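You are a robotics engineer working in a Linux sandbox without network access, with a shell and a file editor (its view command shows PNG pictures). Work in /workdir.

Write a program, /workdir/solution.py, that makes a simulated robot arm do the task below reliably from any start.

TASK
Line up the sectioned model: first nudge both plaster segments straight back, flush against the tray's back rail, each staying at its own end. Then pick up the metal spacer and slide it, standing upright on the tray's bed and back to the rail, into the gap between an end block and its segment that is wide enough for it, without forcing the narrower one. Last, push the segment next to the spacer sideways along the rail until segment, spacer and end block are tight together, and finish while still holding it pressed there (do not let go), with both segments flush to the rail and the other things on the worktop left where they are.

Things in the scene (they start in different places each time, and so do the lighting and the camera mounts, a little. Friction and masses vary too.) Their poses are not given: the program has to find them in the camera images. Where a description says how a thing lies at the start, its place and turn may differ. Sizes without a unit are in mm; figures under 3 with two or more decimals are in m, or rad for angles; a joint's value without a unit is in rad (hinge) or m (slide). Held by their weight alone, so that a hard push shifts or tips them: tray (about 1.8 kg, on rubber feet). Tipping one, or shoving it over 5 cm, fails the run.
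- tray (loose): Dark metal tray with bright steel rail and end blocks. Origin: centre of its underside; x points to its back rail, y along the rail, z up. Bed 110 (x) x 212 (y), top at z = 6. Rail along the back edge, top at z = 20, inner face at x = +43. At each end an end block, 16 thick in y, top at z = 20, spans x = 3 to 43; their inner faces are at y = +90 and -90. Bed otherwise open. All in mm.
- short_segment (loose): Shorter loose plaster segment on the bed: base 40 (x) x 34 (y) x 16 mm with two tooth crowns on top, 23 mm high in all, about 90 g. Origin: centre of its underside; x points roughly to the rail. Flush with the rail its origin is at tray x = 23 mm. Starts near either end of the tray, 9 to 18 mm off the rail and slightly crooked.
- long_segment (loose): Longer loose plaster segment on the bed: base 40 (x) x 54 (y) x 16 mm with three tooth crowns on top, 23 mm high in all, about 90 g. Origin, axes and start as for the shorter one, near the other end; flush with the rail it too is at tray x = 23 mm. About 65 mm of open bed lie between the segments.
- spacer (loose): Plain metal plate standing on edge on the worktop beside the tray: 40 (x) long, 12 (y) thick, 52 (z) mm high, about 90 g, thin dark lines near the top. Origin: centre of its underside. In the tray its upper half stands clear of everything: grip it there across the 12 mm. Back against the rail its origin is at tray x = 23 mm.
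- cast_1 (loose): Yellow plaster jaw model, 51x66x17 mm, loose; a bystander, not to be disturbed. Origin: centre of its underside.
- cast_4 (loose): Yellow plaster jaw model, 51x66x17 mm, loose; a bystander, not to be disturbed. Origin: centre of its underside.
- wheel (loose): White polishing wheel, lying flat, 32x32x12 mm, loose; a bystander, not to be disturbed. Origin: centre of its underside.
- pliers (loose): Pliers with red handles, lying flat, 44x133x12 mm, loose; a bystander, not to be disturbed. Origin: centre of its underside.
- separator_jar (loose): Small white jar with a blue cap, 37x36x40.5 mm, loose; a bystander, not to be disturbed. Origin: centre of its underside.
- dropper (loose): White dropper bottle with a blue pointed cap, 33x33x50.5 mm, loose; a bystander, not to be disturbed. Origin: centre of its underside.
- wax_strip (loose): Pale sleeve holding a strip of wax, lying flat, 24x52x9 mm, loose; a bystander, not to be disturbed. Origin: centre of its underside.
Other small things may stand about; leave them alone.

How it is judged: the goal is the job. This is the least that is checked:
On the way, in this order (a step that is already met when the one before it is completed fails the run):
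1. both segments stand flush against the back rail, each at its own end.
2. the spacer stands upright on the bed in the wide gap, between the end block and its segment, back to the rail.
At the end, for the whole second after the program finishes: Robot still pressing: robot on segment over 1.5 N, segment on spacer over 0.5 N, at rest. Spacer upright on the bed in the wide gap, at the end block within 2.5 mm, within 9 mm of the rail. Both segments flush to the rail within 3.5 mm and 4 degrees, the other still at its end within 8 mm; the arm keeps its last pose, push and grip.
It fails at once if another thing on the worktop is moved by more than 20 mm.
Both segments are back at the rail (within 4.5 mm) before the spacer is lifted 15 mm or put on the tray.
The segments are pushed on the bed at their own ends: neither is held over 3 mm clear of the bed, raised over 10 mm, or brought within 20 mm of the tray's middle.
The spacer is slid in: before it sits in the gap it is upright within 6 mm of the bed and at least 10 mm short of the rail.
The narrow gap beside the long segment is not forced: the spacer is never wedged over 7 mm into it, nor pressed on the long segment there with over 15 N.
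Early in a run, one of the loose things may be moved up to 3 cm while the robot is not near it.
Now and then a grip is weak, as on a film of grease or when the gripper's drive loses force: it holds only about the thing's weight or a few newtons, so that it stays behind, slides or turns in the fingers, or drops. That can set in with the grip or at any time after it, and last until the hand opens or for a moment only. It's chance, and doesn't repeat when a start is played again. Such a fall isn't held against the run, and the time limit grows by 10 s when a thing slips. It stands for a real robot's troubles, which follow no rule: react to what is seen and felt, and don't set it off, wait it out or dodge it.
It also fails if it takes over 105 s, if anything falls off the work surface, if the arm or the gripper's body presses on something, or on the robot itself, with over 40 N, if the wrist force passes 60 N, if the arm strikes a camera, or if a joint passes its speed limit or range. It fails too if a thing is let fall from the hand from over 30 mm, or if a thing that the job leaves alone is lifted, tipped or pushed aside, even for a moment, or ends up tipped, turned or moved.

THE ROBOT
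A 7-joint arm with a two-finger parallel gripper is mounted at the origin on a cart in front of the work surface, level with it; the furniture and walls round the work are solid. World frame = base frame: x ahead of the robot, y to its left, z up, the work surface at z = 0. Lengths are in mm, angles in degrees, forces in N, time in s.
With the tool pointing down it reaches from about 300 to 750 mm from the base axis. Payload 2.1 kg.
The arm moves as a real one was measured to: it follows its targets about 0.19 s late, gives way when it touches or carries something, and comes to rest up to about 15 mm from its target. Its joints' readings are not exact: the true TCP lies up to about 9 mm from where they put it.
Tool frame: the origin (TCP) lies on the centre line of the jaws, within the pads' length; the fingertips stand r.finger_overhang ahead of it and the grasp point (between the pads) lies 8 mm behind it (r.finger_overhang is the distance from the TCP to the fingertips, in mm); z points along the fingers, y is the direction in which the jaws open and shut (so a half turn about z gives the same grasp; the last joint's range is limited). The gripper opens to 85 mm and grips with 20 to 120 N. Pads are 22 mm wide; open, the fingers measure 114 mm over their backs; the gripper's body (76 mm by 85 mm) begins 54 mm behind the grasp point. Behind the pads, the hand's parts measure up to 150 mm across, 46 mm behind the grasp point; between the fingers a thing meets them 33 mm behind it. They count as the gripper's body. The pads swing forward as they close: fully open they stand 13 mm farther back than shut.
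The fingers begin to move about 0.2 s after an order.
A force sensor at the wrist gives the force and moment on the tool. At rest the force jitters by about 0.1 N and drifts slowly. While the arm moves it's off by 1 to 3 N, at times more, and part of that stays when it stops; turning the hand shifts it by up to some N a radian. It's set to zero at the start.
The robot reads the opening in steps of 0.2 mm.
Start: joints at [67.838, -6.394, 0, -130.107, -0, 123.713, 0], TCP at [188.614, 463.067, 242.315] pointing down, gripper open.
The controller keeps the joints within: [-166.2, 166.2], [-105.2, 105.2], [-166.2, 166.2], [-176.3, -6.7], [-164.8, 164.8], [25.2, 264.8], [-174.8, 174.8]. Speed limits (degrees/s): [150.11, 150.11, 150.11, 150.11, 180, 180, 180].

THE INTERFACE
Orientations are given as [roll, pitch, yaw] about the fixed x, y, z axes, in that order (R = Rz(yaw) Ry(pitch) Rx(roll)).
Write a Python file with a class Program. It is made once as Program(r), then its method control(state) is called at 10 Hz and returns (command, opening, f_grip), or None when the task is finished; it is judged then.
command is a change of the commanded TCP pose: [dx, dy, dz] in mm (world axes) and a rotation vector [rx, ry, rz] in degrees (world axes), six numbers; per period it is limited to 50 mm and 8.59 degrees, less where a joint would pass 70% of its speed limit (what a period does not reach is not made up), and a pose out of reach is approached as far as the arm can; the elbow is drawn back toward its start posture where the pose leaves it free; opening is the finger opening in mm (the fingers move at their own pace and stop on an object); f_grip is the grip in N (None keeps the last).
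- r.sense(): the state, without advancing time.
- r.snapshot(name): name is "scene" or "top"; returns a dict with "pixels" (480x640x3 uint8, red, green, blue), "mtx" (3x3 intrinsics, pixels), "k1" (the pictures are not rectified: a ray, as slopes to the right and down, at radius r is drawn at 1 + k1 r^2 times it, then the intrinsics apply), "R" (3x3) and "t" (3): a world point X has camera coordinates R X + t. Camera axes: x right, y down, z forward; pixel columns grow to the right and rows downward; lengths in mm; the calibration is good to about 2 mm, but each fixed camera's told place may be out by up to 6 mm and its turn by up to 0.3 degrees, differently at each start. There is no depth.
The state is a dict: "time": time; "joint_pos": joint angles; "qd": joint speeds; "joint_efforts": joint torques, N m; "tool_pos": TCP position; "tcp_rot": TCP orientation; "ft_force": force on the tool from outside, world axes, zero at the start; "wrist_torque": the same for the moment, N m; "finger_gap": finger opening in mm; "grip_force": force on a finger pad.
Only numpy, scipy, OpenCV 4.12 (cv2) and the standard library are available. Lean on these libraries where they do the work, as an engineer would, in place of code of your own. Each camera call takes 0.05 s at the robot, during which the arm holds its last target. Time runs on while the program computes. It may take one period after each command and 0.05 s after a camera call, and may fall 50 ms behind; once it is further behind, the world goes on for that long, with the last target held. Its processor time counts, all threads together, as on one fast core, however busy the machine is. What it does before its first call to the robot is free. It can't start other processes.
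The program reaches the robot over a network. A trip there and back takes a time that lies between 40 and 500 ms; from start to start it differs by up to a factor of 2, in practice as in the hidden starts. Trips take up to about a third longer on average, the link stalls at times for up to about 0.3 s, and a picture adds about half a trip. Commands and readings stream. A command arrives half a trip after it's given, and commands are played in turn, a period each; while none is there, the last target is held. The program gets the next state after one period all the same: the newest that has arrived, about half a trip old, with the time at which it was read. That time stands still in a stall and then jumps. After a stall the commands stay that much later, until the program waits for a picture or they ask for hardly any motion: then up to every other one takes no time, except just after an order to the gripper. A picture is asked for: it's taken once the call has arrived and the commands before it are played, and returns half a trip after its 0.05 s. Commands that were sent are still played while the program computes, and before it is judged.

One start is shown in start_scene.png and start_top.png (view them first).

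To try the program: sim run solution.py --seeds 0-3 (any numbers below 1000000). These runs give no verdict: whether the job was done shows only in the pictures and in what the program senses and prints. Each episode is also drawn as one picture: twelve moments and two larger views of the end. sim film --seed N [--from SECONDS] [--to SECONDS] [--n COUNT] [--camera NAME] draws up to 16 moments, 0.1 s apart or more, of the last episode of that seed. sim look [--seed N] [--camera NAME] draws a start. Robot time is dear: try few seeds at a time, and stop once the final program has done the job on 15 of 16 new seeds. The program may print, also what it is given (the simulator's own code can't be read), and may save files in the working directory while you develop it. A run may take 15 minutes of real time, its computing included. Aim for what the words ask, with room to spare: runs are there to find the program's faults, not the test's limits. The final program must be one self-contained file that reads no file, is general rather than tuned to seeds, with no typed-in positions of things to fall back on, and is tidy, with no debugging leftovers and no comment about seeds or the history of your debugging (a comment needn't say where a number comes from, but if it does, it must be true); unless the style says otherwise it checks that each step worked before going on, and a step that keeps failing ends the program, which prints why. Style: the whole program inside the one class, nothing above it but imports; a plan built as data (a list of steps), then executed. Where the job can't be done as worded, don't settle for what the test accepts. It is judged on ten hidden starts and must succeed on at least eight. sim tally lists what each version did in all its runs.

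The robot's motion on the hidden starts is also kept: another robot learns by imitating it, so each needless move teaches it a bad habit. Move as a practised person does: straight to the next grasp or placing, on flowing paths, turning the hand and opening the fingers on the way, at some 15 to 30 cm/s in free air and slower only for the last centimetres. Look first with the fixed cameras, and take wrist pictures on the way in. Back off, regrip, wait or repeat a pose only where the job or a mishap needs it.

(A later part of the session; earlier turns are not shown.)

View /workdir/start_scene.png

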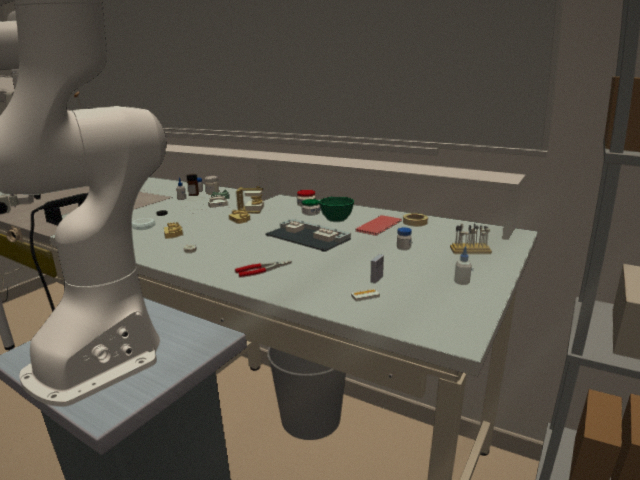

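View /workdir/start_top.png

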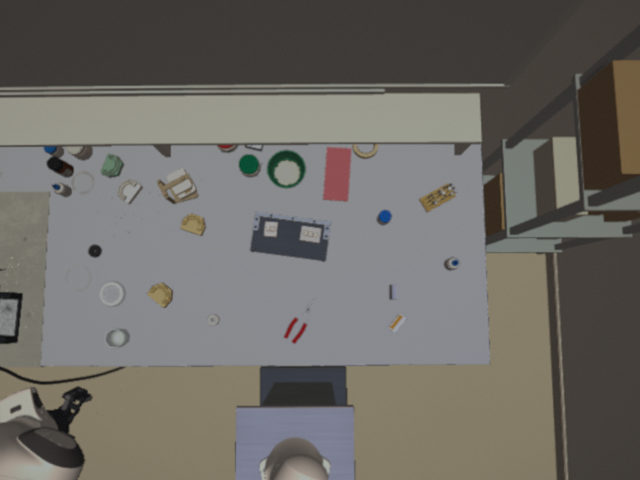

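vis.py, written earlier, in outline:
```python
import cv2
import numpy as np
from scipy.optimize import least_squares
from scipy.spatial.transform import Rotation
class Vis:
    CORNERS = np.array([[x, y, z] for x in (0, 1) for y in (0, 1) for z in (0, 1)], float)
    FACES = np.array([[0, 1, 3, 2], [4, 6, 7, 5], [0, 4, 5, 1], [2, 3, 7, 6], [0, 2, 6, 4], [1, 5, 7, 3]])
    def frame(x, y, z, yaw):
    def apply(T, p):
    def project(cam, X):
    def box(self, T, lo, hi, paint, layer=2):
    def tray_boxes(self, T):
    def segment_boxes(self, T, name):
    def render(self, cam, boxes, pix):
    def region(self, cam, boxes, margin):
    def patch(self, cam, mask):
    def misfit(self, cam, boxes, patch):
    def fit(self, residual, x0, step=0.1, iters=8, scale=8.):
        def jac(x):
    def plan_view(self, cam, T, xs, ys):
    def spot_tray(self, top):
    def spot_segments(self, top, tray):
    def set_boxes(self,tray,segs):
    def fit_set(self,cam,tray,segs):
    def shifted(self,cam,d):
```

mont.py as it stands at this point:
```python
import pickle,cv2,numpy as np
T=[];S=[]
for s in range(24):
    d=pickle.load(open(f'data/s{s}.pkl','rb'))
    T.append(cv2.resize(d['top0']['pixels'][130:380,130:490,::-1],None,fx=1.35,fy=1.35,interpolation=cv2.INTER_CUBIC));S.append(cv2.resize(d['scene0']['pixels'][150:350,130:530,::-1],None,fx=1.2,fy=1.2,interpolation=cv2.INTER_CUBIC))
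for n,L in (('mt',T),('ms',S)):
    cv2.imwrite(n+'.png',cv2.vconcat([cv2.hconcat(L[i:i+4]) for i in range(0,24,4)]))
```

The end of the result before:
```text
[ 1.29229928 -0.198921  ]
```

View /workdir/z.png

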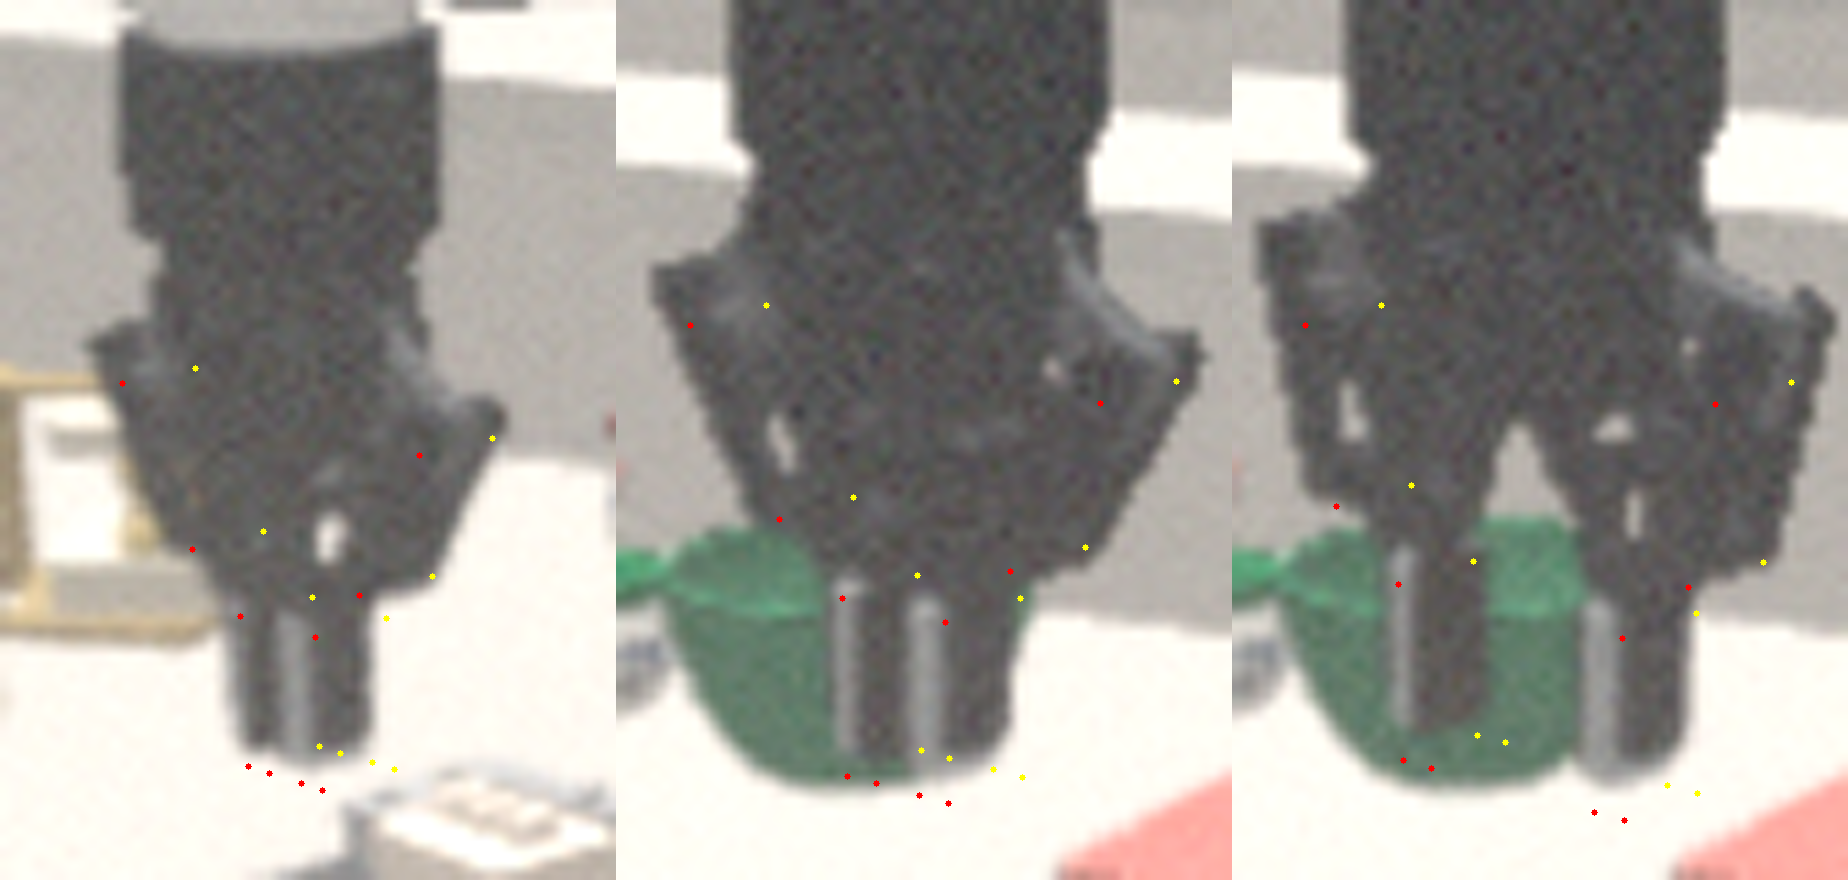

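```bash
cd /workdir; cat > t2.py <<'E'
import pickle,numpy as np,cv2
from vis import *
np.set_printoptions(precision=2,suppress=True,linewidth=200)
# global tuning of blur, gamma and tray shape
class W(Vis):
    def tray_boxes(s,T):
        p=s.p
        b=[s.box(T,(-55,-106,p[0]),(55,106,6),'bed',0),s.box(T,(43,-106+p[1],6),(p[2],106-p[1],20),'steel',1),s.box(T,(3,90,6),(43,106,20),'steel'),s.box(T,(3,-106,6),(43,-90,20),'steel')]
        for x in(-1,1):
            for y in(-1,1):
                c=np.array([x*p[3],y*p[4],0]);b.append(s.box(T,c-(p[5],p[5],0),c+(p[5],p[5],p[6]),'foot',-1))
        for x,y in[(p[7],p[8]),(p[7],-p[8]),(p[7],0),(p[9],98),(p[9],-98),(p[10],98),(p[10],-98)]:
            b.append(s.box(T,(x-2.3,y-2.3,20),(x+2.3,y+2.3,20+p[11]),'screw',4))
        return b
    def segment_boxes(s,T,name):
        p=s.p;h=s.WIDTH[name]/2
        return [s.box(T,(-20+p[12],-h+p[13],p[14]),(20-p[12],h-p[13],16),'plaster'),s.box(T,(p[15],p[16]-h,16),(p[17],h-p[16],p[18]),'tooth',3)]
V=W();p0=np.array([1.5,0,55,50,101,5,3,49,60,13,33,.5,0,0,0,-6,4,6,22,.8,.7,1.]);V.p=p0
D=[]
for s in range(12):
    d=pickle.load(open(f'data/s{s}.pkl','rb'));top=d['top0'];top['name']='top';sc=d['scene0'];sc['name']='scene'
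    t0=V.spot_tray(top);tr,sg,r,p=V.fit_set(top,t0,V.spot_segments(top,t0));dd,_,_=V.align(sc,tr,sg);D.append([top,sc,tr,sg,dd])
p=p0
for it in range(3):
    M=[(V.region(top,V.set_boxes(tr,sg),3),V.region(V.shifted(sc,dd),V.set_boxes(tr,sg),3)) for top,sc,tr,sg,dd in D]
    def res(p):
        V.p=p;V.BLUR={'top':p[19],'scene':p[20]};V.GAMMA=p[21];o=[]
        for (top,sc,tr,sg,dd),m in zip(D,M):
            for c,mm in((top,m[0]),(V.shifted(sc,dd),m[1])):
                pa=V.patch(c,mm);o.append((V.misfit(c,V.set_boxes(tr,sg),pa)/(p[21]*(pa[1]/128)**(1-1/p[21]))).mean(1))
        return np.r_[np.concatenate(o),(p-p0)*5]
    p,s=V.fit(res,p,step=.03,iters=12);print(p,res(p).std())
    for d in D:
        d[2],d[3],_,_=V.fit_set(d[0],d[2],d[3]);d[4]=V.align(d[1],d[2],d[3])[0]
for top,sc,tr,sg,dd in D:
    a,b,_,_=V.fit_set(V.shifted(sc,dd),tr,sg);print(sg['short'],sg['long'],a-tr,b['short']-sg['short'],b['long']-sg['long'])
E
export OMP_NUM_THREADS=1 OPENBLAS_NUM_THREADS=1; time python3 t2.py
```

```text
[ 1.14  0.92 55.24 51.58 97.58  3.75  3.13 48.93 60.07 12.26 34.07  2.07  0.25  0.16  1.58 -6.38  5.9   7.39 23.13  0.78  0.64  1.49] 4.154733881133181
[ 1.25  0.92 55.31 51.62 97.61  3.61  3.25 48.98 60.07 12.3  34.14  2.23  0.26  0.12  1.63 -6.32  5.92  7.32 23.2   0.78  0.64  1.49] 4.127155246483906
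[ 1.34  0.92 55.34 51.65 97.61  3.48  2.88 48.99 60.07 12.32 34.17  2.3   0.25  0.09  1.67 -6.25  5.93  7.3  23.25  0.78  0.64  1.45] 4.116294348731965
[ 10.   -54.2    1.91] [12.39 56.06 -3.49] [-0.14 -0.08 -0.34] [0.31 0.07 0.43] [ 0.28  1.32 -1.65]
[ 10.01 -55.78  -0.96] [ 8.03 54.68 -0.19] [-0.16  0.04 -0.34] [ 0.51 -0.31  2.21] [0.31 0.38 1.67]
[  7.48 -54.69  -3.81] [10.37 55.75 -2.34] [-0.2  -0.15 -0.31] [0.33 0.24 1.2 ] [ 0.42  1.84 -0.59]
[ 11.67 -56.34  -3.06] [ 5.89 54.8   0.9 ] [ 0.08 -0.18  0.29] [0.26 1.05 0.52] [-0.38  0.01  0.14]
[ 13.3  -54.84  -3.21] [10.94 54.35 -0.14] [0.27 0.03 0.4 ] [-0.19 -0.36  0.97] [-0.93  0.22 -1.31]
[ 5.94 54.84 -4.04] [  5.81 -53.99  -1.86] [0.31 0.1  0.53] [-1.01 -0.82 -0.83] [-0.63  0.08 -0.06]
[13.86 55.59 -1.75] [ 10.98 -55.6    2.77] [-0.11  0.19 -0.37] [ 0.57 -0.64  2.76] [ 0.75 -0.3   0.38]
[ 12.9  -54.47   3.5 ] [ 8.48 56.09 -1.5 ] [ 0.56  0.4  -0.67] [-1.06 -1.09  2.89] [-1.18 -0.81 -1.91]
[12.92 55.18 -1.41] [  6.12 -54.8   -1.66] [-0.08  0.07  0.27] [ 0.5  -0.18  2.96] [ 0.17 -0.02  0.98]
[11.79 55.93  3.55] [  5.43 -55.15  -3.38] [-0.36 -0.04 -0.17] [1.13 0.52 1.65] [ 0.79 -0.39  1.55]
[  8.76 -54.34   3.45] [ 9.52 54.09 -0.93] [ 0.05  0.04 -0.35] [-0.09 -0.35  1.32] [-0.16  0.6  -1.07]
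[ 6.47 55.77 -2.74] [ 13.75 -54.43   0.32] [0.1  0.07 0.13] [-0.32 -0.49 -2.13] [ 0.03  0.   -0.62]

real	0m16.591s
user	0m16.020s
sys	0m0.508s
```

```bash
cd /workdir; cat > solution.py <<'E'
import cv2
import numpy as np
from scipy.optimize import least_squares
from scipy.spatial.transform import Rotation, Slerp


class Program:
    """Lines up the sectioned model: nudge both segments, slide the spacer in, press all tight."""

    # Sizes of the things, in mm (tray frame where a place is meant).
    BED_Z, RAIL_X, BLOCK_Y, FLUSH_X = 6.0, 43.0, 90.0, 23.0
    WIDTH = {'short': 34.0, 'long': 54.0}
    SPACER = np.array([40.0, 12.0, 52.0])

    # The hand, in mm and N.
    PAD_HALF, PAD_THICK = 11.0, 7.5
    NUDGE_OPENING, PICK_OPENING, RELEASE_OPENING = 12.0, 38.0, 28.0
    PUSH_Z, GRIP_Z, GRIP_FORCE = 12.0, 27.0, 60.0
    FAST, NEAR, SLOW, TURN_RATE = 270.0, 90.0, 40.0, 60.0

    # One finger as tapered blocks, each between two cross-sections. A section is: height
    # above the tip, inner and outer face, half width, and how far it follows the pad.
    FINGER = np.array([[[1.0, 0.0, 7.5, 11.0, 1.0], [38.0, 0.0, 7.5, 11.0, 1.0]],
                       [[30.0, 1.0, 8.0, 9.0, 1.0], [49.0, 1.0, 20.0, 12.0, 1.0]],
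                       [[45.0, 8.0, 30.0, 9.0, 1.0], [97.0, 30.0, 66.0, 9.0, 0.2]],
                       [[41.0, 0.0, 12.0, 19.0, 1.0], [100.0, 3.0, 22.0, 19.0, 0.0]]])

    # The arm: modified DH table, and a spring-and-friction model fitted to its motion (SI units).
    DH = ((0, .333, 0), (0, 0, -90), (0, .316, 90), (.0825, 0, 90),
          (-.0825, .384, -90), (0, 0, 90), (.088, .107, 90))
    JOINT_STIFFNESS = np.array([38.3, 25.2, 43.6, 23.4, 30.4, 17.8, 9.0])
    FLANGE_STIFFNESS = np.repeat([302.0, 13.8], 3)
    JOINT_FRICTION = np.array([0.74, 0.94, 0.59, 0.60, 0.63, 0.41, 0.25])
    JOINT_SAG = np.array([-0.12, 1.03, -0.16, -0.45, 0.0, -0.17, 0.0])
    ELBOW_RETURN, PERIOD = 0.09, 0.1

    CORNERS = np.array([[x, y, z] for x in (0, 1) for y in (0, 1) for z in (0, 1)], float)
    FACES = np.array([[0, 1, 3, 2], [4, 6, 7, 5], [0, 4, 5, 1], [2, 3, 7, 6], [0, 2, 6, 4], [1, 5, 7, 3]])
    BLUR = {'top': 0.78, 'scene': 0.64}
    DOWN = np.diag([1.0, -1.0, -1.0, 1.0])

    def __init__(self, r):
        cv2.setNumThreads(1)
        self.r = r
        self.plan = [
            {'name': 'survey', 'do': self.survey, 'tries': 3},
            {'name': 'approach', 'do': self.approach, 'tries': 3},
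            {'name': 'nudge', 'do': self.nudge, 'tries': 3},
            {'name': 'pick', 'do': self.pick, 'tries': 4},
            {'name': 'carry', 'do': self.carry, 'tries': 4},
            {'name': 'slide', 'do': self.slide, 'tries': 4},
            {'name': 'tighten', 'do': self.tighten, 'tries': 3},
        ]
        self.state = r.sense()
        self.opening = 85.0
        self.goal = self.tool()
        self.sent = self.tool()
        self.trail = [self.goal]
        self.history = []
        self.joints = np.radians(self.state['joint_pos'])
        self.reach = np.linalg.norm(self.goal[:3, 3] / 1000 - self.links(self.joints)[-1, :3, 3])
        self.sliding = np.zeros(7)
        self.trim = np.zeros(3)
        self.delay = 6
        self.offset = np.zeros(9)
        self.offset_cov = np.diag([5.0, 5.0, 3.0] + [0.008] * 6) ** 2
        self.script = self.execute()

    def control(self, state):
        if state['time'] >= self.state['time']:
            self.state = state
        if not self.history or self.state['time'] > self.history[-1]['time']:
            self.history.append(self.state)
        return next(self.script, None)

    def execute(self):
        names = [step['name'] for step in self.plan]
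        failures = dict.fromkeys(names, 0)
        index = 0
        while index < len(self.plan):
            step = self.plan[index]
            self.note('STEP', step['name'])
            trouble = yield from step['do']()
            if trouble is None:
                index += 1
                continue
            reason, resume = trouble
            failures[step['name']] += 1
            if resume is None or failures[step['name']] >= step['tries']:
                print(f"Giving up at step '{step['name']}': {reason}.")
                return
            print(f"Step '{step['name']}': {reason}; going on from '{resume}'.")
            index = names.index(resume)
        print('Done: segment, spacer and end block are pressed together.')

    def note(self, *a):
        pass

    # ---- steps

    def survey(self):
        top, scene = self.picture('top'), self.picture('scene')
        layout = self.spot_layout(top)
        if layout is None:
            yield from self.hold(5)
            return 'the tray with its two segments is not in view', 'survey'
        self.layout = self.fit_layout([top], layout)
        self.tray_shift = self.align(scene, self.layout_boxes(self.layout))
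        self.backdrop = scene['grey']
        self.centre = self.layout['tray'][:2].copy()
        found = self.spot_spacer(top, self.shifted(scene, self.tray_shift))
        if found is None:
            yield from self.hold(5)
            return 'the spacer is not in view', 'survey'
        self.spacer = found
        self.spacer_shift = self.align(scene, self.spacer_boxes(found), self.tray_shift)
        hand = self.apply(np.linalg.inv(self.tray()), self.goal[:3, 3])
        self.to_nudge = sorted(self.WIDTH, key=lambda name: abs(self.layout[name][1] - hand[1]))
        self.side = np.sign(self.layout['short'][1])
        self.note('layout', self.layout, self.spacer[:3, 3], self.yaw(self.spacer), self.tray_shift, self.spacer_shift)

    def approach(self):
        self.opening = self.NUDGE_OPENING
        x, y = self.behind(self.to_nudge[0], 13)
        hover = self.over_tray(x, y, 48)
        yield from self.move((self.raised(self.between(self.goal, hover, 0.8), hover[2, 3] + 45), self.FAST), (hover, 170))
        yield from self.hold(3)
        scene = self.shifted(self.picture('scene'), self.tray_shift)
        if not self.calibrate(scene):
            return 'the hand cannot be made out', 'approach'
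        self.layout = self.follow_layout(scene)

    def nudge(self):
        while self.to_nudge:
            name = self.to_nudge[0]
            hand = self.hand_on_tray()
            if hand[2] > 30:
                x, y = self.behind(name, 12)
                path = [(self.over_tray(x, y, 32), self.NEAR), (self.over_tray(x, y, self.PUSH_Z), 60)]
            else:
                x, y = self.behind(name, 8)
                x = min(x, hand[0] - 10)
                path = [(self.over_tray(x, hand[1], self.PUSH_Z + 3), self.NEAR),
                        (self.over_tray(x, y + 0.15 * (hand[1] - y), self.PUSH_Z + 3), 170),
                        (self.over_tray(x, y, self.PUSH_Z), 60)]
            stop = self.FLUSH_X - 20 - self.PAD_HALF
            yield from self.move(*path, (self.over_tray(stop + 2, y, self.PUSH_Z), self.SLOW))
            back = self.tray()[:3, 0]
            firm = yield from self.press(back, 2.0, 14, self.rest_force)
            error = stop - self.hand_on_tray()[0]
            self.note('nudged', name, firm, error, self.hand_on_tray(), self.state['ft_force'] - self.rest_force)
            if not firm or abs(error) > 12:
                yield from self.move((self.over_tray(x, y, 48), self.NEAR))
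                return f'the {name} segment did not come up against the rail', 'approach'
            self.learn_offset(back, error + back @ self.offset_at(self.goal[:3, 3]), 0.5)
            self.layout[name] = np.array([self.FLUSH_X, self.layout[name][1], 0.0])
            self.to_nudge.pop(0)

    def pick(self):
        hand = self.hand_on_tray()
        hover = self.at_spacer(self.SPACER[2] + 20)
        path = [(hover, 170)]
        if np.linalg.norm(hover[:2, 3] - self.goal[:2, 3]) > 40:
            path = [(self.over_tray(hand[0] - 8, hand[1], 45), 130),
                    (self.raised(self.between(self.goal, hover, 0.3), hover[2, 3] + 12), self.FAST),
                    (self.raised(self.between(self.goal, hover, 0.8), hover[2, 3] + 12), self.FAST)] + path
        yield from self.move(*path, opening=(self.PICK_OPENING, 0.4))
        yield from self.hold(1)
        top, scene = self.picture('top'), self.picture('scene')
        view = self.shifted(scene, self.spacer_shift)
        self.calibrate(view)
        self.layout = self.fit_layout([top, self.shifted(scene, self.tray_shift)], self.layout)
        self.note('layout', self.layout, self.gap())
        self.backdrop = np.where(scene['arm'], self.backdrop, scene['grey'])
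        self.spacer = self.follow_spacer(view)
        grasp = self.at_spacer(self.GRIP_Z)
        yield from self.move((self.at_spacer(self.SPACER[2] + 6), 60), (grasp, 70))
        yield from self.hold(1)
        yield from self.jaws(0.0)
        self.note('gripped', self.state['finger_gap'], self.state['grip_force'], self.tool()[:3, 3] - grasp[:3, 3])
        if not self.holding():
            yield from self.jaws(self.PICK_OPENING)
            return 'the fingers did not close on the spacer', 'pick'
        at = self.apply(np.linalg.inv(self.hand()), self.spacer[:3, 3])
        self.held = self.frame(at[0], 0, at[2], 0) @ self.DOWN

    def carry(self):
        y = self.gap()[0]
        front = self.with_spacer(-27, y, self.BED_Z + 9)
        lift = self.goal[2, 3] + 38
        entry = self.raised(self.with_spacer(-32, y, 0), lift)
        entry = self.between(entry, self.raised(self.goal, lift), 0.15)
        yield from self.move((self.raised(self.goal, lift), 110), (entry, 220), (front, self.NEAR),
                             until=lambda: not self.holding())
        yield from self.hold(3)
        if not self.holding():
            return 'the spacer slipped out of the fingers', None
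        scene = self.shifted(self.picture('scene'), self.tray_shift)
        self.calibrate(scene, self.held)

    def slide(self):
        y = self.gap()[0]
        z = self.BED_Z - 0.5
        yield from self.move((self.with_spacer(-26, y, z + 3), 30), (self.with_spacer(-22, y, z), 20),
                             (self.with_spacer(-14, y, z), 25), (self.with_spacer(self.FLUSH_X, y, z), self.SLOW),
                             until=lambda: self.force() @ self.tray()[:3, 0] < -3)
        firm = yield from self.press(self.tray()[:3, 0], 2.0, 12, self.rest_force)
        at = self.apply(np.linalg.inv(self.tray()), (self.hand() @ self.held)[:3, 3])
        self.note('slid', firm, at, y, self.force())
        if at[0] < self.FLUSH_X - 6:
            return 'blocked', None
        self.goal = self.tool()
        yield from self.hold(1)

    def tighten(self):
        hand = self.hand_on_tray()
        self.opening = self.RELEASE_OPENING
        yield from self.hold(3)
        inner = self.layout['short'][1] - self.side * (self.WIDTH['short'] / 2 + self.PAD_THICK)
        start = inner - self.side * 11
        clear = self.BED_Z + self.SPACER[2] + 14
        x = self.FLUSH_X - 2
        yield from self.move((self.over_tray(hand[0], hand[1], clear), 110), (self.over_tray(x, start, clear), 140),
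                             opening=(0.0, 0.75), flow=True)
        tight = self.side * (self.BLOCK_Y - self.SPACER[1] - self.WIDTH['short'] - self.PAD_THICK)
        yield from self.move((self.over_tray(x, start, 30), 120), (self.over_tray(x, start, self.PUSH_Z), 60),
                             (self.over_tray(x + 1, tight + 3 * self.side, self.PUSH_Z), 30))
        firm = yield from self.press(self.side * self.tray()[:3, 1], 3.5, 14, self.rest_force)
        self.note('tight', firm, self.hand_on_tray(), tight, self.force())
        self.calibrate(self.shifted(self.picture('scene'), self.tray_shift))
        yield from self.hold(10)
        self.note('tight', firm, self.hand_on_tray(), tight, self.force())

    # ---- places

    def tray(self):
        return self.frame(*self.layout['tray'][:2], 0, self.layout['tray'][2])

    def behind(self, name, clearance):
        x, y, _ = self.layout[name]
        return x - 20 - self.PAD_HALF - clearance, y

    def gap(self):
        _, y, yaw = self.layout['short']
        edge = abs(y) + self.WIDTH['short'] / 2
        return self.side * (edge + self.BLOCK_Y) / 2, self.BLOCK_Y - edge

    def target(self, hand):
        pose = hand.copy()
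        pose[:3, 3] -= self.offset_at(hand[:3, 3])
        return pose

    def over_tray(self, x, y, tip):
        return self.target(self.tray() @ self.frame(x, y, tip + self.r.finger_overhang, 0) @ self.DOWN)

    def at_spacer(self, tip):
        turn = 180 * round((self.layout['tray'][2] - self.yaw(self.spacer)) / 180)
        return self.target(self.spacer @ self.frame(0, 0, tip + self.r.finger_overhang, turn) @ self.DOWN)

    def with_spacer(self, x, y, z):
        return self.target(self.tray() @ self.frame(x, y, z, 0) @ np.linalg.inv(self.held))

    def tool(self):
        pose = np.eye(4)
        pose[:3, :3] = Rotation.from_euler('xyz', self.state['tcp_rot'], degrees=True).as_matrix()
        pose[:3, 3] = self.state['tool_pos']
        return pose

    def hand(self):
        pose = self.tool()
        pose[:3, 3] += self.offset_at(pose[:3, 3])
        return pose

    def hand_on_tray(self):
        return self.apply(np.linalg.inv(self.tray()) @ self.hand(), (0, 0, self.r.finger_overhang))

    def offset_at(self, point):
        return np.array([1, *(point[:2] - self.centre)]) @ self.offset.reshape(3, 3)

    def learn_offset(self, direction, value, sigma):
        row = np.kron([1, *(self.state['tool_pos'][:2] - self.centre)], direction)
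        gain = self.offset_cov @ row / (row @ self.offset_cov @ row + sigma ** 2)
        self.note('  offset innovation', direction, value - row @ self.offset)
        self.offset = self.offset + gain * (value - row @ self.offset)
        self.offset_cov = self.offset_cov - np.outer(gain, row @ self.offset_cov)

    def holding(self):
        return abs(self.state['finger_gap'] - self.SPACER[1]) < 3

    def force(self):
        return self.state['ft_force'] - self.rest_force

    @staticmethod
    def frame(x, y, z, yaw):
        c, s = np.cos(np.radians(yaw)), np.sin(np.radians(yaw))
        return np.array([[c, -s, 0, x], [s, c, 0, y], [0, 0, 1, z], [0, 0, 0, 1.0]])

    @staticmethod
    def yaw(pose):
        return np.degrees(np.arctan2(pose[1, 0], pose[0, 0]))

    @staticmethod
    def apply(pose, points):
        return np.asarray(points, float) @ pose[:3, :3].T + pose[:3, 3]

    @staticmethod
    def raised(pose, z):
        pose = pose.copy()
        pose[2, 3] = z
        return pose

    @staticmethod
    def between(a, b, share):
        pose = a + share * (b - a)
        pose[:3, :3] = Slerp([0, 1], Rotation.from_matrix([a[:3, :3], b[:3, :3]]))(share).as_matrix()
        return pose

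    @staticmethod
    def twist(a, b):
        return np.r_[b[:3, 3] - a[:3, 3], Rotation.from_matrix(b[:3, :3] @ a[:3, :3].T).as_rotvec()]

    # ---- motion

    def links(self, joints):
        pose, poses = np.eye(4), []
        for (a, d, alpha), angle in zip(self.DH, joints):
            ca, sa = np.cos(np.radians(alpha)), np.sin(np.radians(alpha))
            c, s = np.cos(angle), np.sin(angle)
            pose = pose @ [[c, -s, 0, a], [s * ca, c * ca, -sa, -sa * d], [s * sa, c * sa, ca, ca * d], [0, 0, 0, 1]]
            poses.append(pose)
        return np.array(poses)

    def kinematics(self, joints, reach):
        links = self.links(joints)
        pose = links[-1] @ self.frame(0, 0, reach, 0)
        axes = links[:, :3, 2]
        return pose, np.r_[np.cross(axes, pose[:3, 3] - links[:, :3, 3]).T, axes.T]

    def friction_lead(self):
        goal = self.goal.copy()
        goal[:3, 3] /= 1000
        jacobian = self.kinematics(self.joints, self.reach)[1]
        joints = self.joints - self.ELBOW_RETURN * self.joints[2] * (np.eye(7) - np.linalg.pinv(jacobian) @ jacobian)[2]
        for _ in range(2):
            pose, jacobian = self.kinematics(joints, self.reach)
            joints = joints + np.linalg.pinv(jacobian) @ self.twist(pose, goal)
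        self.sliding = np.clip(self.sliding + np.degrees(joints - self.joints) / 0.04, -1, 1)
        self.joints = joints
        flange = self.kinematics(joints, 0)[1]
        stiffness = np.diag(self.JOINT_STIFFNESS) + flange.T * self.FLANGE_STIFFNESS @ flange
        lead = jacobian @ np.linalg.solve(stiffness, self.JOINT_FRICTION * self.sliding - self.JOINT_SAG)
        return lead * (1000, 1000, 1000, 1, 1, 1)

    def steer(self, free=np.eye(3)):
        self.trail = (self.trail + [self.goal])[-self.delay - 3:]
        points = np.array([pose[:3, 3] for pose in self.trail])
        legs = np.diff(points, axis=0)
        lengths = np.linalg.norm(legs, axis=1)
        if lengths.max() < 8:
            here = self.state['tool_pos']
            share = np.clip(((here - points[:-1]) * legs).sum(1) / (lengths ** 2 + 1e-9), 0, 1)
            error = min(points[:-1] + share[:, None] * legs - here, key=np.linalg.norm)
            self.trim = np.clip(self.trim + 0.6 / self.delay * free @ np.clip(error, -3, 3), -8, 8)
        lead = self.friction_lead()
        wanted = self.goal.copy()
        wanted[:3, 3] += lead[:3] + self.trim
        wanted[:3, :3] = Rotation.from_rotvec(lead[3:]).as_matrix() @ self.goal[:3, :3]
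        step = self.twist(self.sent, wanted)
        self.sent = wanted
        return [*step[:3], *np.degrees(step[3:])], self.opening, self.GRIP_FORCE

    def hold(self, periods):
        for _ in range(periods):
            yield self.steer()

    def move(self, *path, until=None, opening=None, flow=False):
        poses = [self.goal] + [pose for pose, _ in path]
        times = [0.0]
        for start, (end, speed) in zip(poses, path):
            leg = self.twist(start, end)
            times.append(times[-1] + max(np.linalg.norm(leg[:3]) / speed,
                                         np.degrees(np.linalg.norm(leg[3:])) / self.TURN_RATE, 0.01))
        turn = Slerp(times, Rotation.from_matrix([pose[:3, :3] for pose in poses]))
        points = np.array([pose[:3, 3] for pose in poses])
        blend = 0.35
        for now in np.arange(self.PERIOD, times[-1] + blend + self.PERIOD, self.PERIOD):
            if until is not None and until():
                return False
            window = np.clip(now - np.linspace(0, blend, 12), 0, times[-1])
            self.goal = np.eye(4)
            self.goal[:3, :3] = turn(min(window.mean(), times[-1])).as_matrix()
            self.goal[:3, 3] = [np.interp(window, times, axis).mean() for axis in points.T]
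            if opening is not None and now >= opening[1] * times[-1]:
                self.opening = opening[0]
            yield self.steer()
        return True

    def recent(self, seconds):
        return [state for state in self.history[-12:] if state['time'] >= self.state['time'] - seconds]

    def press(self, direction, force, travel, rest):
        lead = force / 0.4 + 1
        limit = self.goal[:3, 3] @ direction + travel
        for count in range(45):
            felt = -(self.state['ft_force'] - rest) @ direction
            track = [state['tool_pos'] @ direction for state in self.recent(0.25)]
            still = len(track) > 1 and np.ptp(track) < 0.4
            if still and felt >= force:
                return True
            if still and count > self.delay:
                lead = min(lead + 0.3, 14)
                if track[-1] > limit - lead / 2:
                    return False
            advance = min(track[-1] + lead, limit + lead) - self.goal[:3, 3] @ direction
            self.goal = self.goal.copy()
            self.goal[:3, 3] += direction * np.clip(advance, 0, 2.5)
            yield self.steer(np.zeros((3, 3)))
        return False

    def jaws(self, opening):
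        self.opening = opening
        before = self.state['finger_gap']
        for _ in range(20):
            yield self.steer()
            gaps = [state['finger_gap'] for state in self.recent(0.15)]
            if abs(gaps[-1] - opening) < 2 or (len(gaps) > 1 and np.ptp(gaps) < 0.5 and abs(gaps[-1] - before) > 2):
                return

    # ---- pictures

    def picture(self, name):
        before = self.r.sense()['time']
        cam = dict(self.r.snapshot(name), name=name)
        self.state = self.r.sense()
        self.rest_force = self.state['ft_force']
        self.note('picture', name, self.state['time'] - before, self.tool()[:3, 3] - self.goal[:3, 3], self.trim)
        cam['grey'] = cam['pixels'].mean(2, dtype=np.float32)
        arm = self.region(cam, self.hand_boxes(self.tool()), 5).astype(np.uint8)
        spine = np.r_[self.links(np.radians(self.state['joint_pos']))[2:, :3, 3] * 1000, [self.apply(self.tool(), (0, 0, -135))]]
        for a, b in zip(spine, spine[1:]):
            depth = min(cam['R'][2] @ a, cam['R'][2] @ b) + cam['t'][2]
            ends = self.project(cam, [a, b]).astype(int).tolist()
            cv2.line(arm, *ends, 1, int(160 * cam['mtx'][0, 0] / depth))
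        cam['arm'] = arm > 0
        return cam

    @staticmethod
    def project(cam, points):
        local = np.asarray(points) @ cam['R'].T + cam['t']
        ray = local[..., :2] / local[..., 2:]
        ray = ray * (1 + cam['k1'] * (ray * ray).sum(-1, keepdims=True))
        return ray * np.diag(cam['mtx'])[:2] + cam['mtx'][:2, 2]

    @staticmethod
    def shifted(cam, shift):
        return {**cam, 't': cam['t'] + (*shift, 0)}

    def plan_view(self, cam, plane, xs, ys):
        grid = np.stack([*np.meshgrid(xs, ys, indexing='ij'), np.zeros((len(xs), len(ys)))], -1)
        return cv2.remap(cam['pixels'], self.project(cam, self.apply(plane, grid)).astype(np.float32), None, cv2.INTER_LINEAR)

    def box(self, pose, low, high, paint, layer=2):
        corners = self.apply(pose, low + self.CORNERS * np.subtract(high, low))
        return corners, [(paint, face) for face in range(6)], layer

    def layout_boxes(self, layout):
        tray = self.frame(*layout['tray'][:2], 0, layout['tray'][2])
        boxes = [self.box(tray, (-55, -106, 1.3), (55, 106, 6), 'bed', 0),
                 self.box(tray, (43, -105, 6), (55, 105, 20), 'steel', 1),
                 self.box(tray, (3, 90, 6), (43, 106, 20), 'steel'),
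                 self.box(tray, (3, -106, 6), (43, -90, 20), 'steel')]
        for x, y in ((12, 98), (34, 98), (12, -98), (34, -98)):
            boxes.append(self.box(tray, (x - 2.3, y - 2.3, 20), (x + 2.3, y + 2.3, 22), 'screw', 3))
        for name, width in self.WIDTH.items():
            x, y, yaw = layout[name]
            pose = tray @ self.frame(x, y, self.BED_Z, yaw)
            boxes += [self.box(pose, (-20, -width / 2, 1.6), (20, width / 2, 16), 'plaster'),
                      self.box(pose, (-6.5, 6 - width / 2, 16), (7, width / 2 - 6, 23), 'crown', 3)]
        return boxes

    def spacer_boxes(self, pose):
        return [self.box(pose, self.SPACER * (-0.5, -0.5, 0), self.SPACER * (0.5, 0.5, 1), 'spacer', 5)]

    def hand_boxes(self, pose):
        half = self.state['finger_gap'] / 2
        swing = 57.5 - np.sqrt(57.5 ** 2 - (half - 5.8) ** 2)
        boxes = []
        for turn in (0, 180):
            finger = pose @ self.frame(0, 0, self.r.finger_overhang, turn)
            for part, sections in enumerate(self.FINGER):
                height, inner, outer, width, follow = sections[1 - self.CORNERS[:, 2].astype(int)].T
                corners = np.c_[width * (2 * self.CORNERS[:, 0] - 1),
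                                np.where(self.CORNERS[:, 1], outer, inner) + follow * half,
                                -height - follow * swing - (follow == 0.2) * 0.5 * half]
                paints = ['pad' if part == 0 and face < 2 else 'hand' for face in range(6)]
                boxes.append((self.apply(finger, corners), paints, 5))
        return boxes

    def render(self, cam, boxes, pixels):
        corners = np.array([box[0] for box in boxes])
        quads = self.project(cam, corners)[:, self.FACES]
        sides = np.roll(quads, -1, 2) - quads
        facing = sides[:, :, 0, 0] * sides[:, :, 1, 1] < sides[:, :, 0, 1] * sides[:, :, 1, 0]
        sides, quads = sides[facing], quads[facing]
        normals = sides[..., ::-1] * (1, -1) / (np.linalg.norm(sides, axis=-1, keepdims=True) + 1e-9)
        lines = np.concatenate([normals, -(normals * quads).sum(-1, keepdims=True)], -1)
        inside = np.tanh((lines * 0.85 / self.BLUR[cam['name']]).astype(np.float32) @ pixels)
        cover = np.maximum(inside[:, 0] + inside[:, 2], 0) * np.maximum(inside[:, 1] + inside[:, 3], 0) / 4
        owner, face = np.nonzero(facing)
        clear = np.ones(pixels.shape[1], np.float32)
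        shares = {}
        for i in np.lexsort((corners.mean(1) @ cam['R'][2], [-box[2] for box in boxes])):
            mine = np.flatnonzero(owner == i)
            for k in mine:
                paint = boxes[i][1][face[k]]
                shares[paint] = shares.get(paint, 0) + cover[k] * clear
            clear = clear * np.maximum(1 - cover[mine].sum(0), 0)
        return np.array([clear, *shares.values()])

    def region(self, cam, boxes, margin):
        mask = np.zeros(cam['grey'].shape, np.uint8)
        for box in boxes:
            cv2.fillConvexPoly(mask, cv2.convexHull(np.round(self.project(cam, box[0])).astype(np.int32)), 1)
        return cv2.dilate(mask, cv2.getStructuringElement(cv2.MORPH_ELLIPSE, (2 * margin + 1,) * 2)) > 0

    def patch(self, cam, boxes, margin):
        return self.samples(cam, self.region(cam, boxes, margin) & ~cam['arm'])

    @staticmethod
    def samples(cam, mask, backdrop=None):
        v, u = np.nonzero(mask)
        return np.array([u, v, np.ones_like(u)], np.float32), cam['grey'][v, u], 1 if backdrop is None else backdrop[v, u] / 128

    def misfit(self, cam, boxes, patch):
        pixels, grey, backdrop = patch
        shares = self.render(cam, boxes, pixels).astype(float)
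        shares[0] *= backdrop
        return grey - np.linalg.solve(shares @ shares.T + 1e-3 * np.eye(len(shares)), shares @ grey) @ shares

    @staticmethod
    def fit(residual, start, rounds=8):
        def jacobian(change):
            base = residual(start + change)
            return np.array([residual(start + change + step) - base for step in 0.1 * np.eye(len(start))]).T / 0.1

        result = least_squares(lambda change: residual(start + change), np.zeros(len(start)), jacobian,
                               loss='soft_l1', f_scale=6.0, x_scale=5.0, ftol=2e-3, max_nfev=rounds)
        return start + result.x

    def explained(self, cam, boxes, margin=3):
        patch = self.patch(cam, boxes, margin)
        if len(patch[1]) < 30:
            return 0.0
        return 1 - self.misfit(cam, boxes, patch).var() / (patch[1].var() + 4)

    def align(self, cam, boxes, shift=np.zeros(2)):
        for margin in (7, 3):
            patch = self.patch(self.shifted(cam, shift), boxes, margin)
            shift = self.fit(lambda s: self.misfit(self.shifted(cam, s), boxes, patch), shift)
        return shift

    def spot_layout(self, top):
        xs, ys = np.arange(250.0, 850, 2), np.arange(-450.0, 450, 2)
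        view = self.plan_view(top, self.frame(0, 0, self.BED_Z, 0), xs, ys)
        light = view.max(2)
        dark = ((light < 0.75 * np.median(light)) & (np.ptp(view, axis=2) < 0.45 * light)).astype(np.uint8)
        outlines = cv2.findContours(dark, cv2.RETR_EXTERNAL, cv2.CHAIN_APPROX_SIMPLE)[0]
        errors = [np.abs(2 * np.sort(cv2.minAreaRect(outline)[1]) - (102, 210)).sum() for outline in outlines]
        if not errors or min(errors) > 35:
            return None
        outline = outlines[np.argmin(errors)]
        corners = cv2.boxPoints(cv2.minAreaRect(outline))[:, ::-1]
        axis = min(corners[1] - corners[0], corners[2] - corners[1], key=np.linalg.norm)
        bed = np.argwhere(dark & cv2.drawContours(np.zeros_like(dark), [outline], 0, 1, -1)).mean(0)
        axis = axis / np.linalg.norm(axis) * np.sign((corners.mean(0) - bed) @ axis)
        tray = np.array([*(2 * corners.mean(0) + (xs[0], ys[0]) + 3 * axis), np.degrees(np.arctan2(axis[1], axis[0]))])
        xs, ys = np.arange(-48.0, 39), np.arange(-86.0, 87)
        light = self.plan_view(top, self.frame(*tray[:2], 22, tray[2]), xs, ys).max(2)
        plaster = cv2.morphologyEx(cv2.threshold(light, 0, 1, cv2.THRESH_OTSU)[1], cv2.MORPH_OPEN, np.ones((9, 9)))
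        _, _, stats, centres = cv2.connectedComponentsWithStats(plaster)
        largest = [i for i in 1 + np.argsort(-stats[1:, cv2.CC_STAT_AREA]) if stats[i, cv2.CC_STAT_AREA] > 800]
        if len(largest) < 2:
            return None
        return {'tray': tray, **{name: np.array([centres[i][1] + xs[0], centres[i][0] + ys[0], 0])
                                 for name, i in zip(('long', 'short'), largest)}}

    def fit_layout(self, cams, layout):
        names = list(layout)
        start = np.concatenate(list(layout.values()))
        patches = [self.patch(cam, self.layout_boxes(layout), 3) for cam in cams]

        def residual(values):
            boxes = self.layout_boxes(dict(zip(names, values.reshape(-1, 3))))
            return np.concatenate([*(self.misfit(cam, boxes, patch) * (1 if cam['name'] == 'top' else 0.5)
                                     for cam, patch in zip(cams, patches)), values - start])

        return dict(zip(names, self.fit(residual, start).reshape(-1, 3)))

    def follow_layout(self, scene):
        self.note('tray explained', self.explained(scene, self.layout_boxes(self.layout)))
        seen = self.fit_layout([scene], self.layout)
        self.note('tray change', {k: seen[k] - self.layout[k] for k in seen})
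        if np.abs(seen['tray'] - self.layout['tray']).max() > 2:
            return self.fit_layout([scene], seen)
        return self.layout

    def fit_spacer(self, cam, pose, margin=3):
        patch = self.patch(cam, self.spacer_boxes(pose), margin)
        moved = lambda x, y, turn: pose @ self.frame(x, y, 0, turn)
        return moved(*self.fit(lambda c: np.r_[self.misfit(cam, self.spacer_boxes(moved(*c)), patch), 0.3 * c], np.zeros(3), 12))

    def spot_spacer(self, top, scene):
        xs, ys = np.arange(280.0, 780, 2.5), np.arange(-520.0, 520, 2.5)
        view = self.plan_view(top, self.frame(0, 0, 30, 0), xs, ys)
        contrast = view.astype(np.float32) - cv2.medianBlur(view, 41)
        marks = cv2.morphologyEx((np.abs(contrast).max(2) > 9).astype(np.uint8), cv2.MORPH_CLOSE, np.ones((3, 3)))
        best, found = 0.3, None
        for outline in cv2.findContours(marks, cv2.RETR_LIST, cv2.CHAIN_APPROX_NONE)[0]:
            (j, i), size, angle = cv2.minAreaRect(outline)
            inside = cv2.drawContours(np.zeros_like(marks), [outline], 0, 1, -1) > 0
            if not 30 < 2.5 * max(size) < 62 or 2.5 * min(size) > 36 or np.ptp(contrast[inside], axis=1).max() > 35:
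                continue
            pose = self.frame(xs[0] + 2.5 * i, ys[0] + 2.5 * j, 0, (90 if size[0] > size[1] else 0) - angle)
            starts = [pose @ self.frame(0, y, 0, turn) for y in (-6, -3, 0, 3, 6) for turn in (-10, 0, 10)]
            pose = self.fit_spacer(top, max(starts, key=lambda p: self.explained(top, self.spacer_boxes(p), 4)))
            boxes = self.spacer_boxes(pose)
            scores = self.explained(top, boxes), self.explained(self.shifted(scene, self.align(scene, boxes)), boxes)
            self.note('  candidate', pose[:2, 3], self.yaw(pose), np.array(scores) * 100)
            if np.prod(scores) > best:
                best, found = np.prod(scores), pose
        return found

    def follow_spacer(self, scene):
        self.note('spacer explained', self.explained(scene, self.spacer_boxes(self.spacer)))
        seen = self.fit_spacer(scene, self.spacer, 5)
        self.note('spacer change', seen[:2, 3] - self.spacer[:2, 3], self.yaw(seen) - self.yaw(self.spacer))
        return seen if np.linalg.norm(seen[:2, 3] - self.spacer[:2, 3]) > 3 else self.spacer

    def calibrate(self, scene, held=None):
        hand = self.hand()
        sight = hand[:3, 3] + scene['R'].T @ scene['t']
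        across = np.cross(sight, (0, 0, 1))
        axes = np.array([v / np.linalg.norm(v) for v in (across, np.cross(across, sight))])

        def boxes(change):
            pose = self.frame(*(change @ axes), 0) @ hand
            return self.hand_boxes(pose) + ([] if held is None else self.spacer_boxes(pose @ held))

        change = np.zeros(2)
        cut = int(self.project(scene, self.apply(hand, (0, 0, -62)))[1])
        for margin in (7, 3):
            mask = self.region(scene, boxes(change), margin)
            mask[:cut] = False
            patch = self.samples(scene, mask, self.backdrop)
            change = self.fit(lambda c: self.misfit(scene, boxes(c), patch), change)
        self.note('hand seen', change, self.misfit(scene, boxes(change), patch).std())
        before = self.offset_at(hand[:3, 3])
        for axis, value, sigma in zip(axes, change, (0.5, 0.8)):
            self.learn_offset(axis, value + axis @ before, sigma)
        self.note('offset', self.offset_at(hand[:3, 3]))
        return True
E
cat > devtail.py <<'E'

import pickle as _pk, time as _tm
_Base = Program
class _R:
    def __init__(s, r, o): s.r, s.o, s.finger_overhang = r, o, r.finger_overhang
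    def sense(s): return s.r.sense()
    def snapshot(s, n):
        c = s.r.snapshot(n); s.o._pics.append((n, dict(c), s.r.sense(), len(s.o._log), s.o.keep())); return c
class Program(_Base):
    def __init__(s, r):
        np.set_printoptions(precision=1, suppress=True, linewidth=200)
        s._log, s._pics, s._notes, s._tag = [], [], [], ''
        s._name = '/workdir/data/run_%d.pkl' % (_tm.time() * 1e3)
        super().__init__(_R(r, s))
    def keep(s):
        import copy
        return copy.deepcopy({k: v for k, v in s.__dict__.items() if k in ('layout','spacer','held','offset','centre','tray_shift','spacer_shift','side')})
    def note(s, *a):
        if a[0] == 'STEP': s._tag = a[1]
        s._notes.append((len(s._log), a, s.state, s.keep()))
        f = lambda v: '%.2f' % v if isinstance(v, float) else {k: f(x) for k, x in v.items()} if isinstance(v, dict) else [f(x) for x in v] if isinstance(v, tuple) else str(v)
        if not str(a[0]).startswith(' '): print('%.1f' % s.state['time'], *[f(v) for v in a])
    def control(s, st):
        try: out = super().control(st)
        except Exception:
            s.dump(); raise
        s._log.append((s._tag, st, s.goal.copy(), s.sent.copy(), s.trim.copy(), out))
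        if out is None: s.dump()
        return out
    def dump(s): _pk.dump((s._log, s._pics, s._notes), open(s._name, 'wb'))
E
cat > go.sh <<'E'
#!/bin/bash
cat solution.py devtail.py $EXTRA > dev.py
for s in "$@"; do sim run dev.py --seeds $s | tee data/out$s.txt; mv data/run_* data/r$s.pkl 2>/dev/null; done
E
chmod +x go.sh
cat > off.py <<'E'
import pickle,numpy as np,time,sys
from solution import *
np.set_printoptions(precision=1,suppress=True,linewidth=200)
class Fake:
    finger_overhang=11.
    def __init__(s,d): s.d=d
    def sense(s): return s.d['state']
    def snapshot(s,n): return s.d[n+'0']
if __name__=='__main__':
  for s in range(24):
    P=Program(Fake(pickle.load(open(f'data/s{s}.pkl','rb'))));P.note=lambda *a:print(s,*a) if a[0] in('  candidate',) else None
    t=time.process_time();r=list(P.survey());print(s,len(r),'t %.2f'%(time.process_time()-t),P.spacer[:2,3],P.spacer_shift-P.tray_shift,P.apply(np.linalg.inv(P.tray()),P.spacer[:3,3]))
E
export OMP_NUM_THREADS=1 OPENBLAS_NUM_THREADS=1; python3 off.py
```

```text
0   candidate [ 733.5 -519.6] -178.37083002339804 [47.3 39.9]
0   candidate [ 477.4 -516.4] -1.4973120711056291 [51.9 60.4]
0   candidate [ 463.2 -211.6] 17.8978718448986 [95.1 97.6]
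0   candidate [ 388.3 -515.9] -1.1865141063944014 [51.6 60.8]
0   candidate [373.1 183. ] 43.74346348116257 [20.5 32.8]
0   candidate [ 303.8 -515.3] -1.681652839418725 [51.  57.4]
0 0 t 0.25 [ 463.2 -211.6] [0.9 0.1] [ -41.3 -238.     0. ]
1   candidate [789.3 131.6] -95.73576189214853 [33.1 12.3]
1   candidate [ 586.  -280.3] -18.58899053945694 [96.1 81.5]
1   candidate [ 459.2 -508. ] 8.20392788799028 [51.  58.8]
1   candidate [410.7 218.9] 12.125652461779941 [25.1 26.3]
1   candidate [ 343.8 -508.1] 5.853530620445854 [53.1 60. ]
1 0 t 0.25 [ 586.  -280.3] [-0.2  0.7] [-109.1 -376.7    0. ]
2   candidate [ 507.5 -327.7] 11.159299711878319 [96.1 97.9]
2   candidate [404.7 200.5] 16.8701662503584 [25.4 27.8]
2 0 t 0.17 [ 507.5 -327.7] [0.8 0.4] [ -11.8 -320.7    0. ]
3   candidate [789.5 502.6] -89.69973119126058 [43.1 17.4]
3   candidate [793.2 119.8] -95.48186693147979 [31.6 14.8]
3   candidate [ 521.  -232.3] -0.5246195704172975 [92.6 97.6]
3   candidate [397.2 -59.8] -19.408423182925745 [33.1 34.6]
3 0 t 0.23 [ 521.  -232.3] [-0.6 -1.2] [ -54.  -240.4    0. ]
4   candidate [777.1 494.2] -86.03151891556499 [53.   7.7]
4   candidate [790.5 127.2] -94.03228873440372 [34.  12.1]
4   candidate [ 722.8 -514.9] 5.543436539184362 [45.3  5.8]
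4   candidate [ 526.8 -275.5] 16.07257671234961 [97.1 96.8]
4   candidate [388.7 181.3] 8.28314820789681 [26.1 10. ]
4 0 t 0.25 [ 526.8 -275.5] [ 1.8 -1.1] [ -37.1 -288.4    0. ]
5   candidate [792.5 123.8] -94.10140206285062 [34.  15.3]
5   candidate [ 602.5 -245.8] -2.6794759173689564 [94.1 68.9]
5   candidate [418.7 -46.8] -6.085450294154739 [62.9  5.2]
5 0 t 0.20 [ 602.5 -245.8] [ 1.8 -2.1] [  10.1 -287.7    0. ]
6   candidate [777.3 502.3] -103.40111883979677 [49.  15.2]
6   candidate [792.7 124.8] -93.21929277820122 [36.3 15.1]
6   candidate [ 692.7 -520.7] -179.4209367720281 [44.3  8.6]
6   candidate [ 515.4 -284.9] -23.748690165656317 [96. 97.]
6   candidate [389.6 -16.4] -23.6625484032103 [67.   5.5]
6 0 t 0.26 [ 515.4 -284.9] [-0.5  0.2] [ -80.8 -336.5    0. ]
7   candidate [775.8 494. ] -84.51530385509665 [54.6 13.7]
7   candidate [790.3 122.8] -88.2277532226371 [32.2 11.8]
7   candidate [ 554.1 -515.8] 177.13047254099283 [54.7 48.3]
7   candidate [ 520.  -274.1] 36.78922143184374 [96.  98.3]
7   candidate [ 490.8 -515.6] 179.89245766579091 [57.9 56.9]
7   candidate [ 431.7 -515.8] -179.58926591753732 [57.2 60.4]
7   candidate [ 375.4 -516. ] 178.10969383059782 [55.5 60.8]
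7   candidate [ 315.9 -516.4] 176.53761126017736 [56.1 46. ]
7 0 t 0.30 [ 520.  -274.1] [-1.1  1.1] [ -20.7 -393.7    0. ]
8   candidate [792.1 120.7] -95.5175838397341 [30.6 15.5]
8   candidate [ 473.9 -256.8] -9.314392324136207 [96.5 96.7]
8   candidate [416.9 165. ] 25.265585861879757 [28.6  3.9]
8 0 t 0.19 [ 473.9 -256.8] [-1.8 -1.3] [-169.9 -389.6    0. ]
9   candidate [ 519.3 -207.9] -4.951762580465534 [95.3 97.9]
9   candidate [ 407.8 -514.8] 1.7152910221344386 [57.6 58.8]
9   candidate [ 306.  -514.9] -1.0204631608797394 [57.7 57.8]
9 0 t 0.19 [ 519.3 -207.9] [1.  0.7] [-120.  -206.6    0. ]
10   candidate [792.2 126. ] -94.2202672563859 [33.3 11.2]
10   candidate [ 537.8 -240.5] -22.004709092969136 [95.6 92.8]
10   candidate [419.6 199.9] -26.94975414402381 [30.2 26. ]
10 0 t 0.21 [ 537.8 -240.5] [-0.   0.4] [  -6.3 -194.2    0. ]
11   candidate [770.2 492.5] -85.3353782163051 [51.8 18.1]
11   candidate [ 715.5 -519.7] -178.05641507333675 [47.3 13.5]
11   candidate [ 652.5 -518.5] -179.44055104126343 [46.3 13.1]
11   candidate [ 588.  -519.6] 176.47733840715242 [50.  14.1]
11   candidate [ 514.  -320.5] -1.4814791039485966 [93.3 96.7]
11   candidate [ 483.3 -517. ] 178.19897242933612 [54.7 49.1]
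11   candidate [ 406.3 -517.2] 178.02366561596673 [54.7 44.5]
11   candidate [ 329.5 -517.7] 178.89813122169406 [53.4 51.1]
11 0 t 0.29 [ 514.  -320.5] [-1.  -1.2] [  73.3 -337.7    0. ]
12   candidate [792.8 127.9] -95.91743196997157 [32.5 15. ]
12   candidate [ 522.3 -264.1] 6.257544799444549 [97.2 74.5]
12 0 t 0.17 [ 522.3 -264.1] [ 2.  -1.4] [  70.1 -387.9    0. ]
13   candidate [ 477.1 -237.2] 6.525819816075864 [97.1 97.6]
13   candidate [371.3 186.7] 27.65072602967868 [30.9 12.9]
13   candidate [ 339.1 -513.7] 6.399811891966886 [52.6 56.1]
13 0 t 0.18 [ 477.1 -237.2] [1.4 0.7] [ -76.1 -360.1    0. ]
14   candidate [792.  132.2] -91.24386718192542 [37.  8.]
14   candidate [ 562.9 -302.6] -12.787857318079274 [97.1 81.9]
14   candidate [430.6 194.1] -70.54059248935172 [20.7  7.8]
14 0 t 0.20 [ 562.9 -302.6] [-0.7 -0.1] [ -38.9 -277.5    0. ]
15   candidate [792.7 127.2] -93.17990331216915 [35.  11.5]
15   candidate [ 580.7 -324.5] -17.81544093776753 [96.6 97. ]
15   candidate [ 415.2 -514.1] 7.428764937308543 [54.2 22.8]
15 0 t 0.20 [ 580.7 -324.5] [0.7 1. ] [ 108.6 -436.     0. ]
16   candidate [774.6 494.9] -99.73758925862295 [50.9 22.2]
16   candidate [789.1 119.5] -94.32487907208056 [31.8 15.4]
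16   candidate [ 551.3 -308. ] 15.28149374304206 [96.8 92.8]
16   candidate [414.7 174.4] 87.965165122065 [21.4 17.7]
16 0 t 0.22 [ 551.3 -308. ] [-2.9 -0.2] [  61.9 -343.4    0. ]
17   candidate [774.2 496.3] -85.45641413226282 [51.4 12.3]
17   candidate [786.1 126.5] -94.38278983213594 [33.7  9.6]
17   candidate [ 725.4 -517.4] 6.145234579492344 [42.7  8.4]
17   candidate [ 544.5 -234.7] 7.158921503689058 [95.8 96.7]
17   candidate [ 456.7 -512.9] 8.25127192157267 [53.3  9.3]
17   candidate [386.8 203.5] 0.09459259184730046 [31.2 26.7]
17 0 t 0.28 [ 544.5 -234.7] [-0.7 -0.9] [  30.6 -196.     0. ]
18   candidate [793.1 128.8] -95.01465615593793 [33.7 15.7]
18   candidate [ 526.1 -269.9] 0.4732861532256888 [93.2 98.2]
18   candidate [436.8 209.4] 31.193207786926692 [25.2 12.7]
18   candidate [ 369.6 -509.9] 5.604453615721158 [50.8 59.4]
18 0 t 0.23 [ 526.1 -269.9] [2.1 1.3] [  47.8 -356.9    0. ]
19   candidate [ 724.9 -511.7] 1.705286417867066 [44.3 55.2]
19   candidate [ 536.3 -308. ] -7.07525852909162 [96.1 96.7]
19   candidate [ 398.5 -509. ] 7.20213972536982 [51.5 14.3]
19 0 t 0.19 [ 536.3 -308. ] [ 2.6 -0.2] [  17.9 -410.     0. ]
20   candidate [778.4 498.6] -101.06919222450318 [46.7 32.4]
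20   candidate [793.5 119.4] -78.27072251185933 [34.1 10.5]
20   candidate [ 467.9 -298.1] 22.61345729382915 [97.4 82.8]
20   candidate [382.5 178. ] -46.09103816219508 [32.6 11.4]
20 0 t 0.21 [ 467.9 -298.1] [-1.9  0.9] [ -58.  -353.5    0. ]
21   candidate [ 731.8 -516.2] 2.0895413370555467 [44.3 48.5]
21   candidate [ 484.6 -207. ] -18.349894526661345 [95.3 97.6]
21   candidate [424.9 -73.4] -33.99169610525141 [59.5  6.5]
21 0 t 0.19 [ 484.6 -207. ] [1.  1.4] [ -97.5 -309.9    0. ]
22   candidate [783.9 500.5] -102.68052418563084 [39.3 16.5]
22   candidate [793.  121.2] -97.12743807184826 [37.1 11.2]
22   candidate [ 515.1 -300.3] -10.228831368453264 [96.7 97.4]
22 0 t 0.19 [ 515.1 -300.3] [-0.6 -1.2] [ -94.2 -304.7    0. ]
23   candidate [ 553.3 -265.9] 13.05431237828731 [86.8 97.3]
23   candidate [412.9 -50. ] -4.503618710314362 [62.5 34.9]
23 0 t 0.16 [ 553.3 -265.9] [ 1.  -0.5] [  87.9 -357.4    0. ]
```

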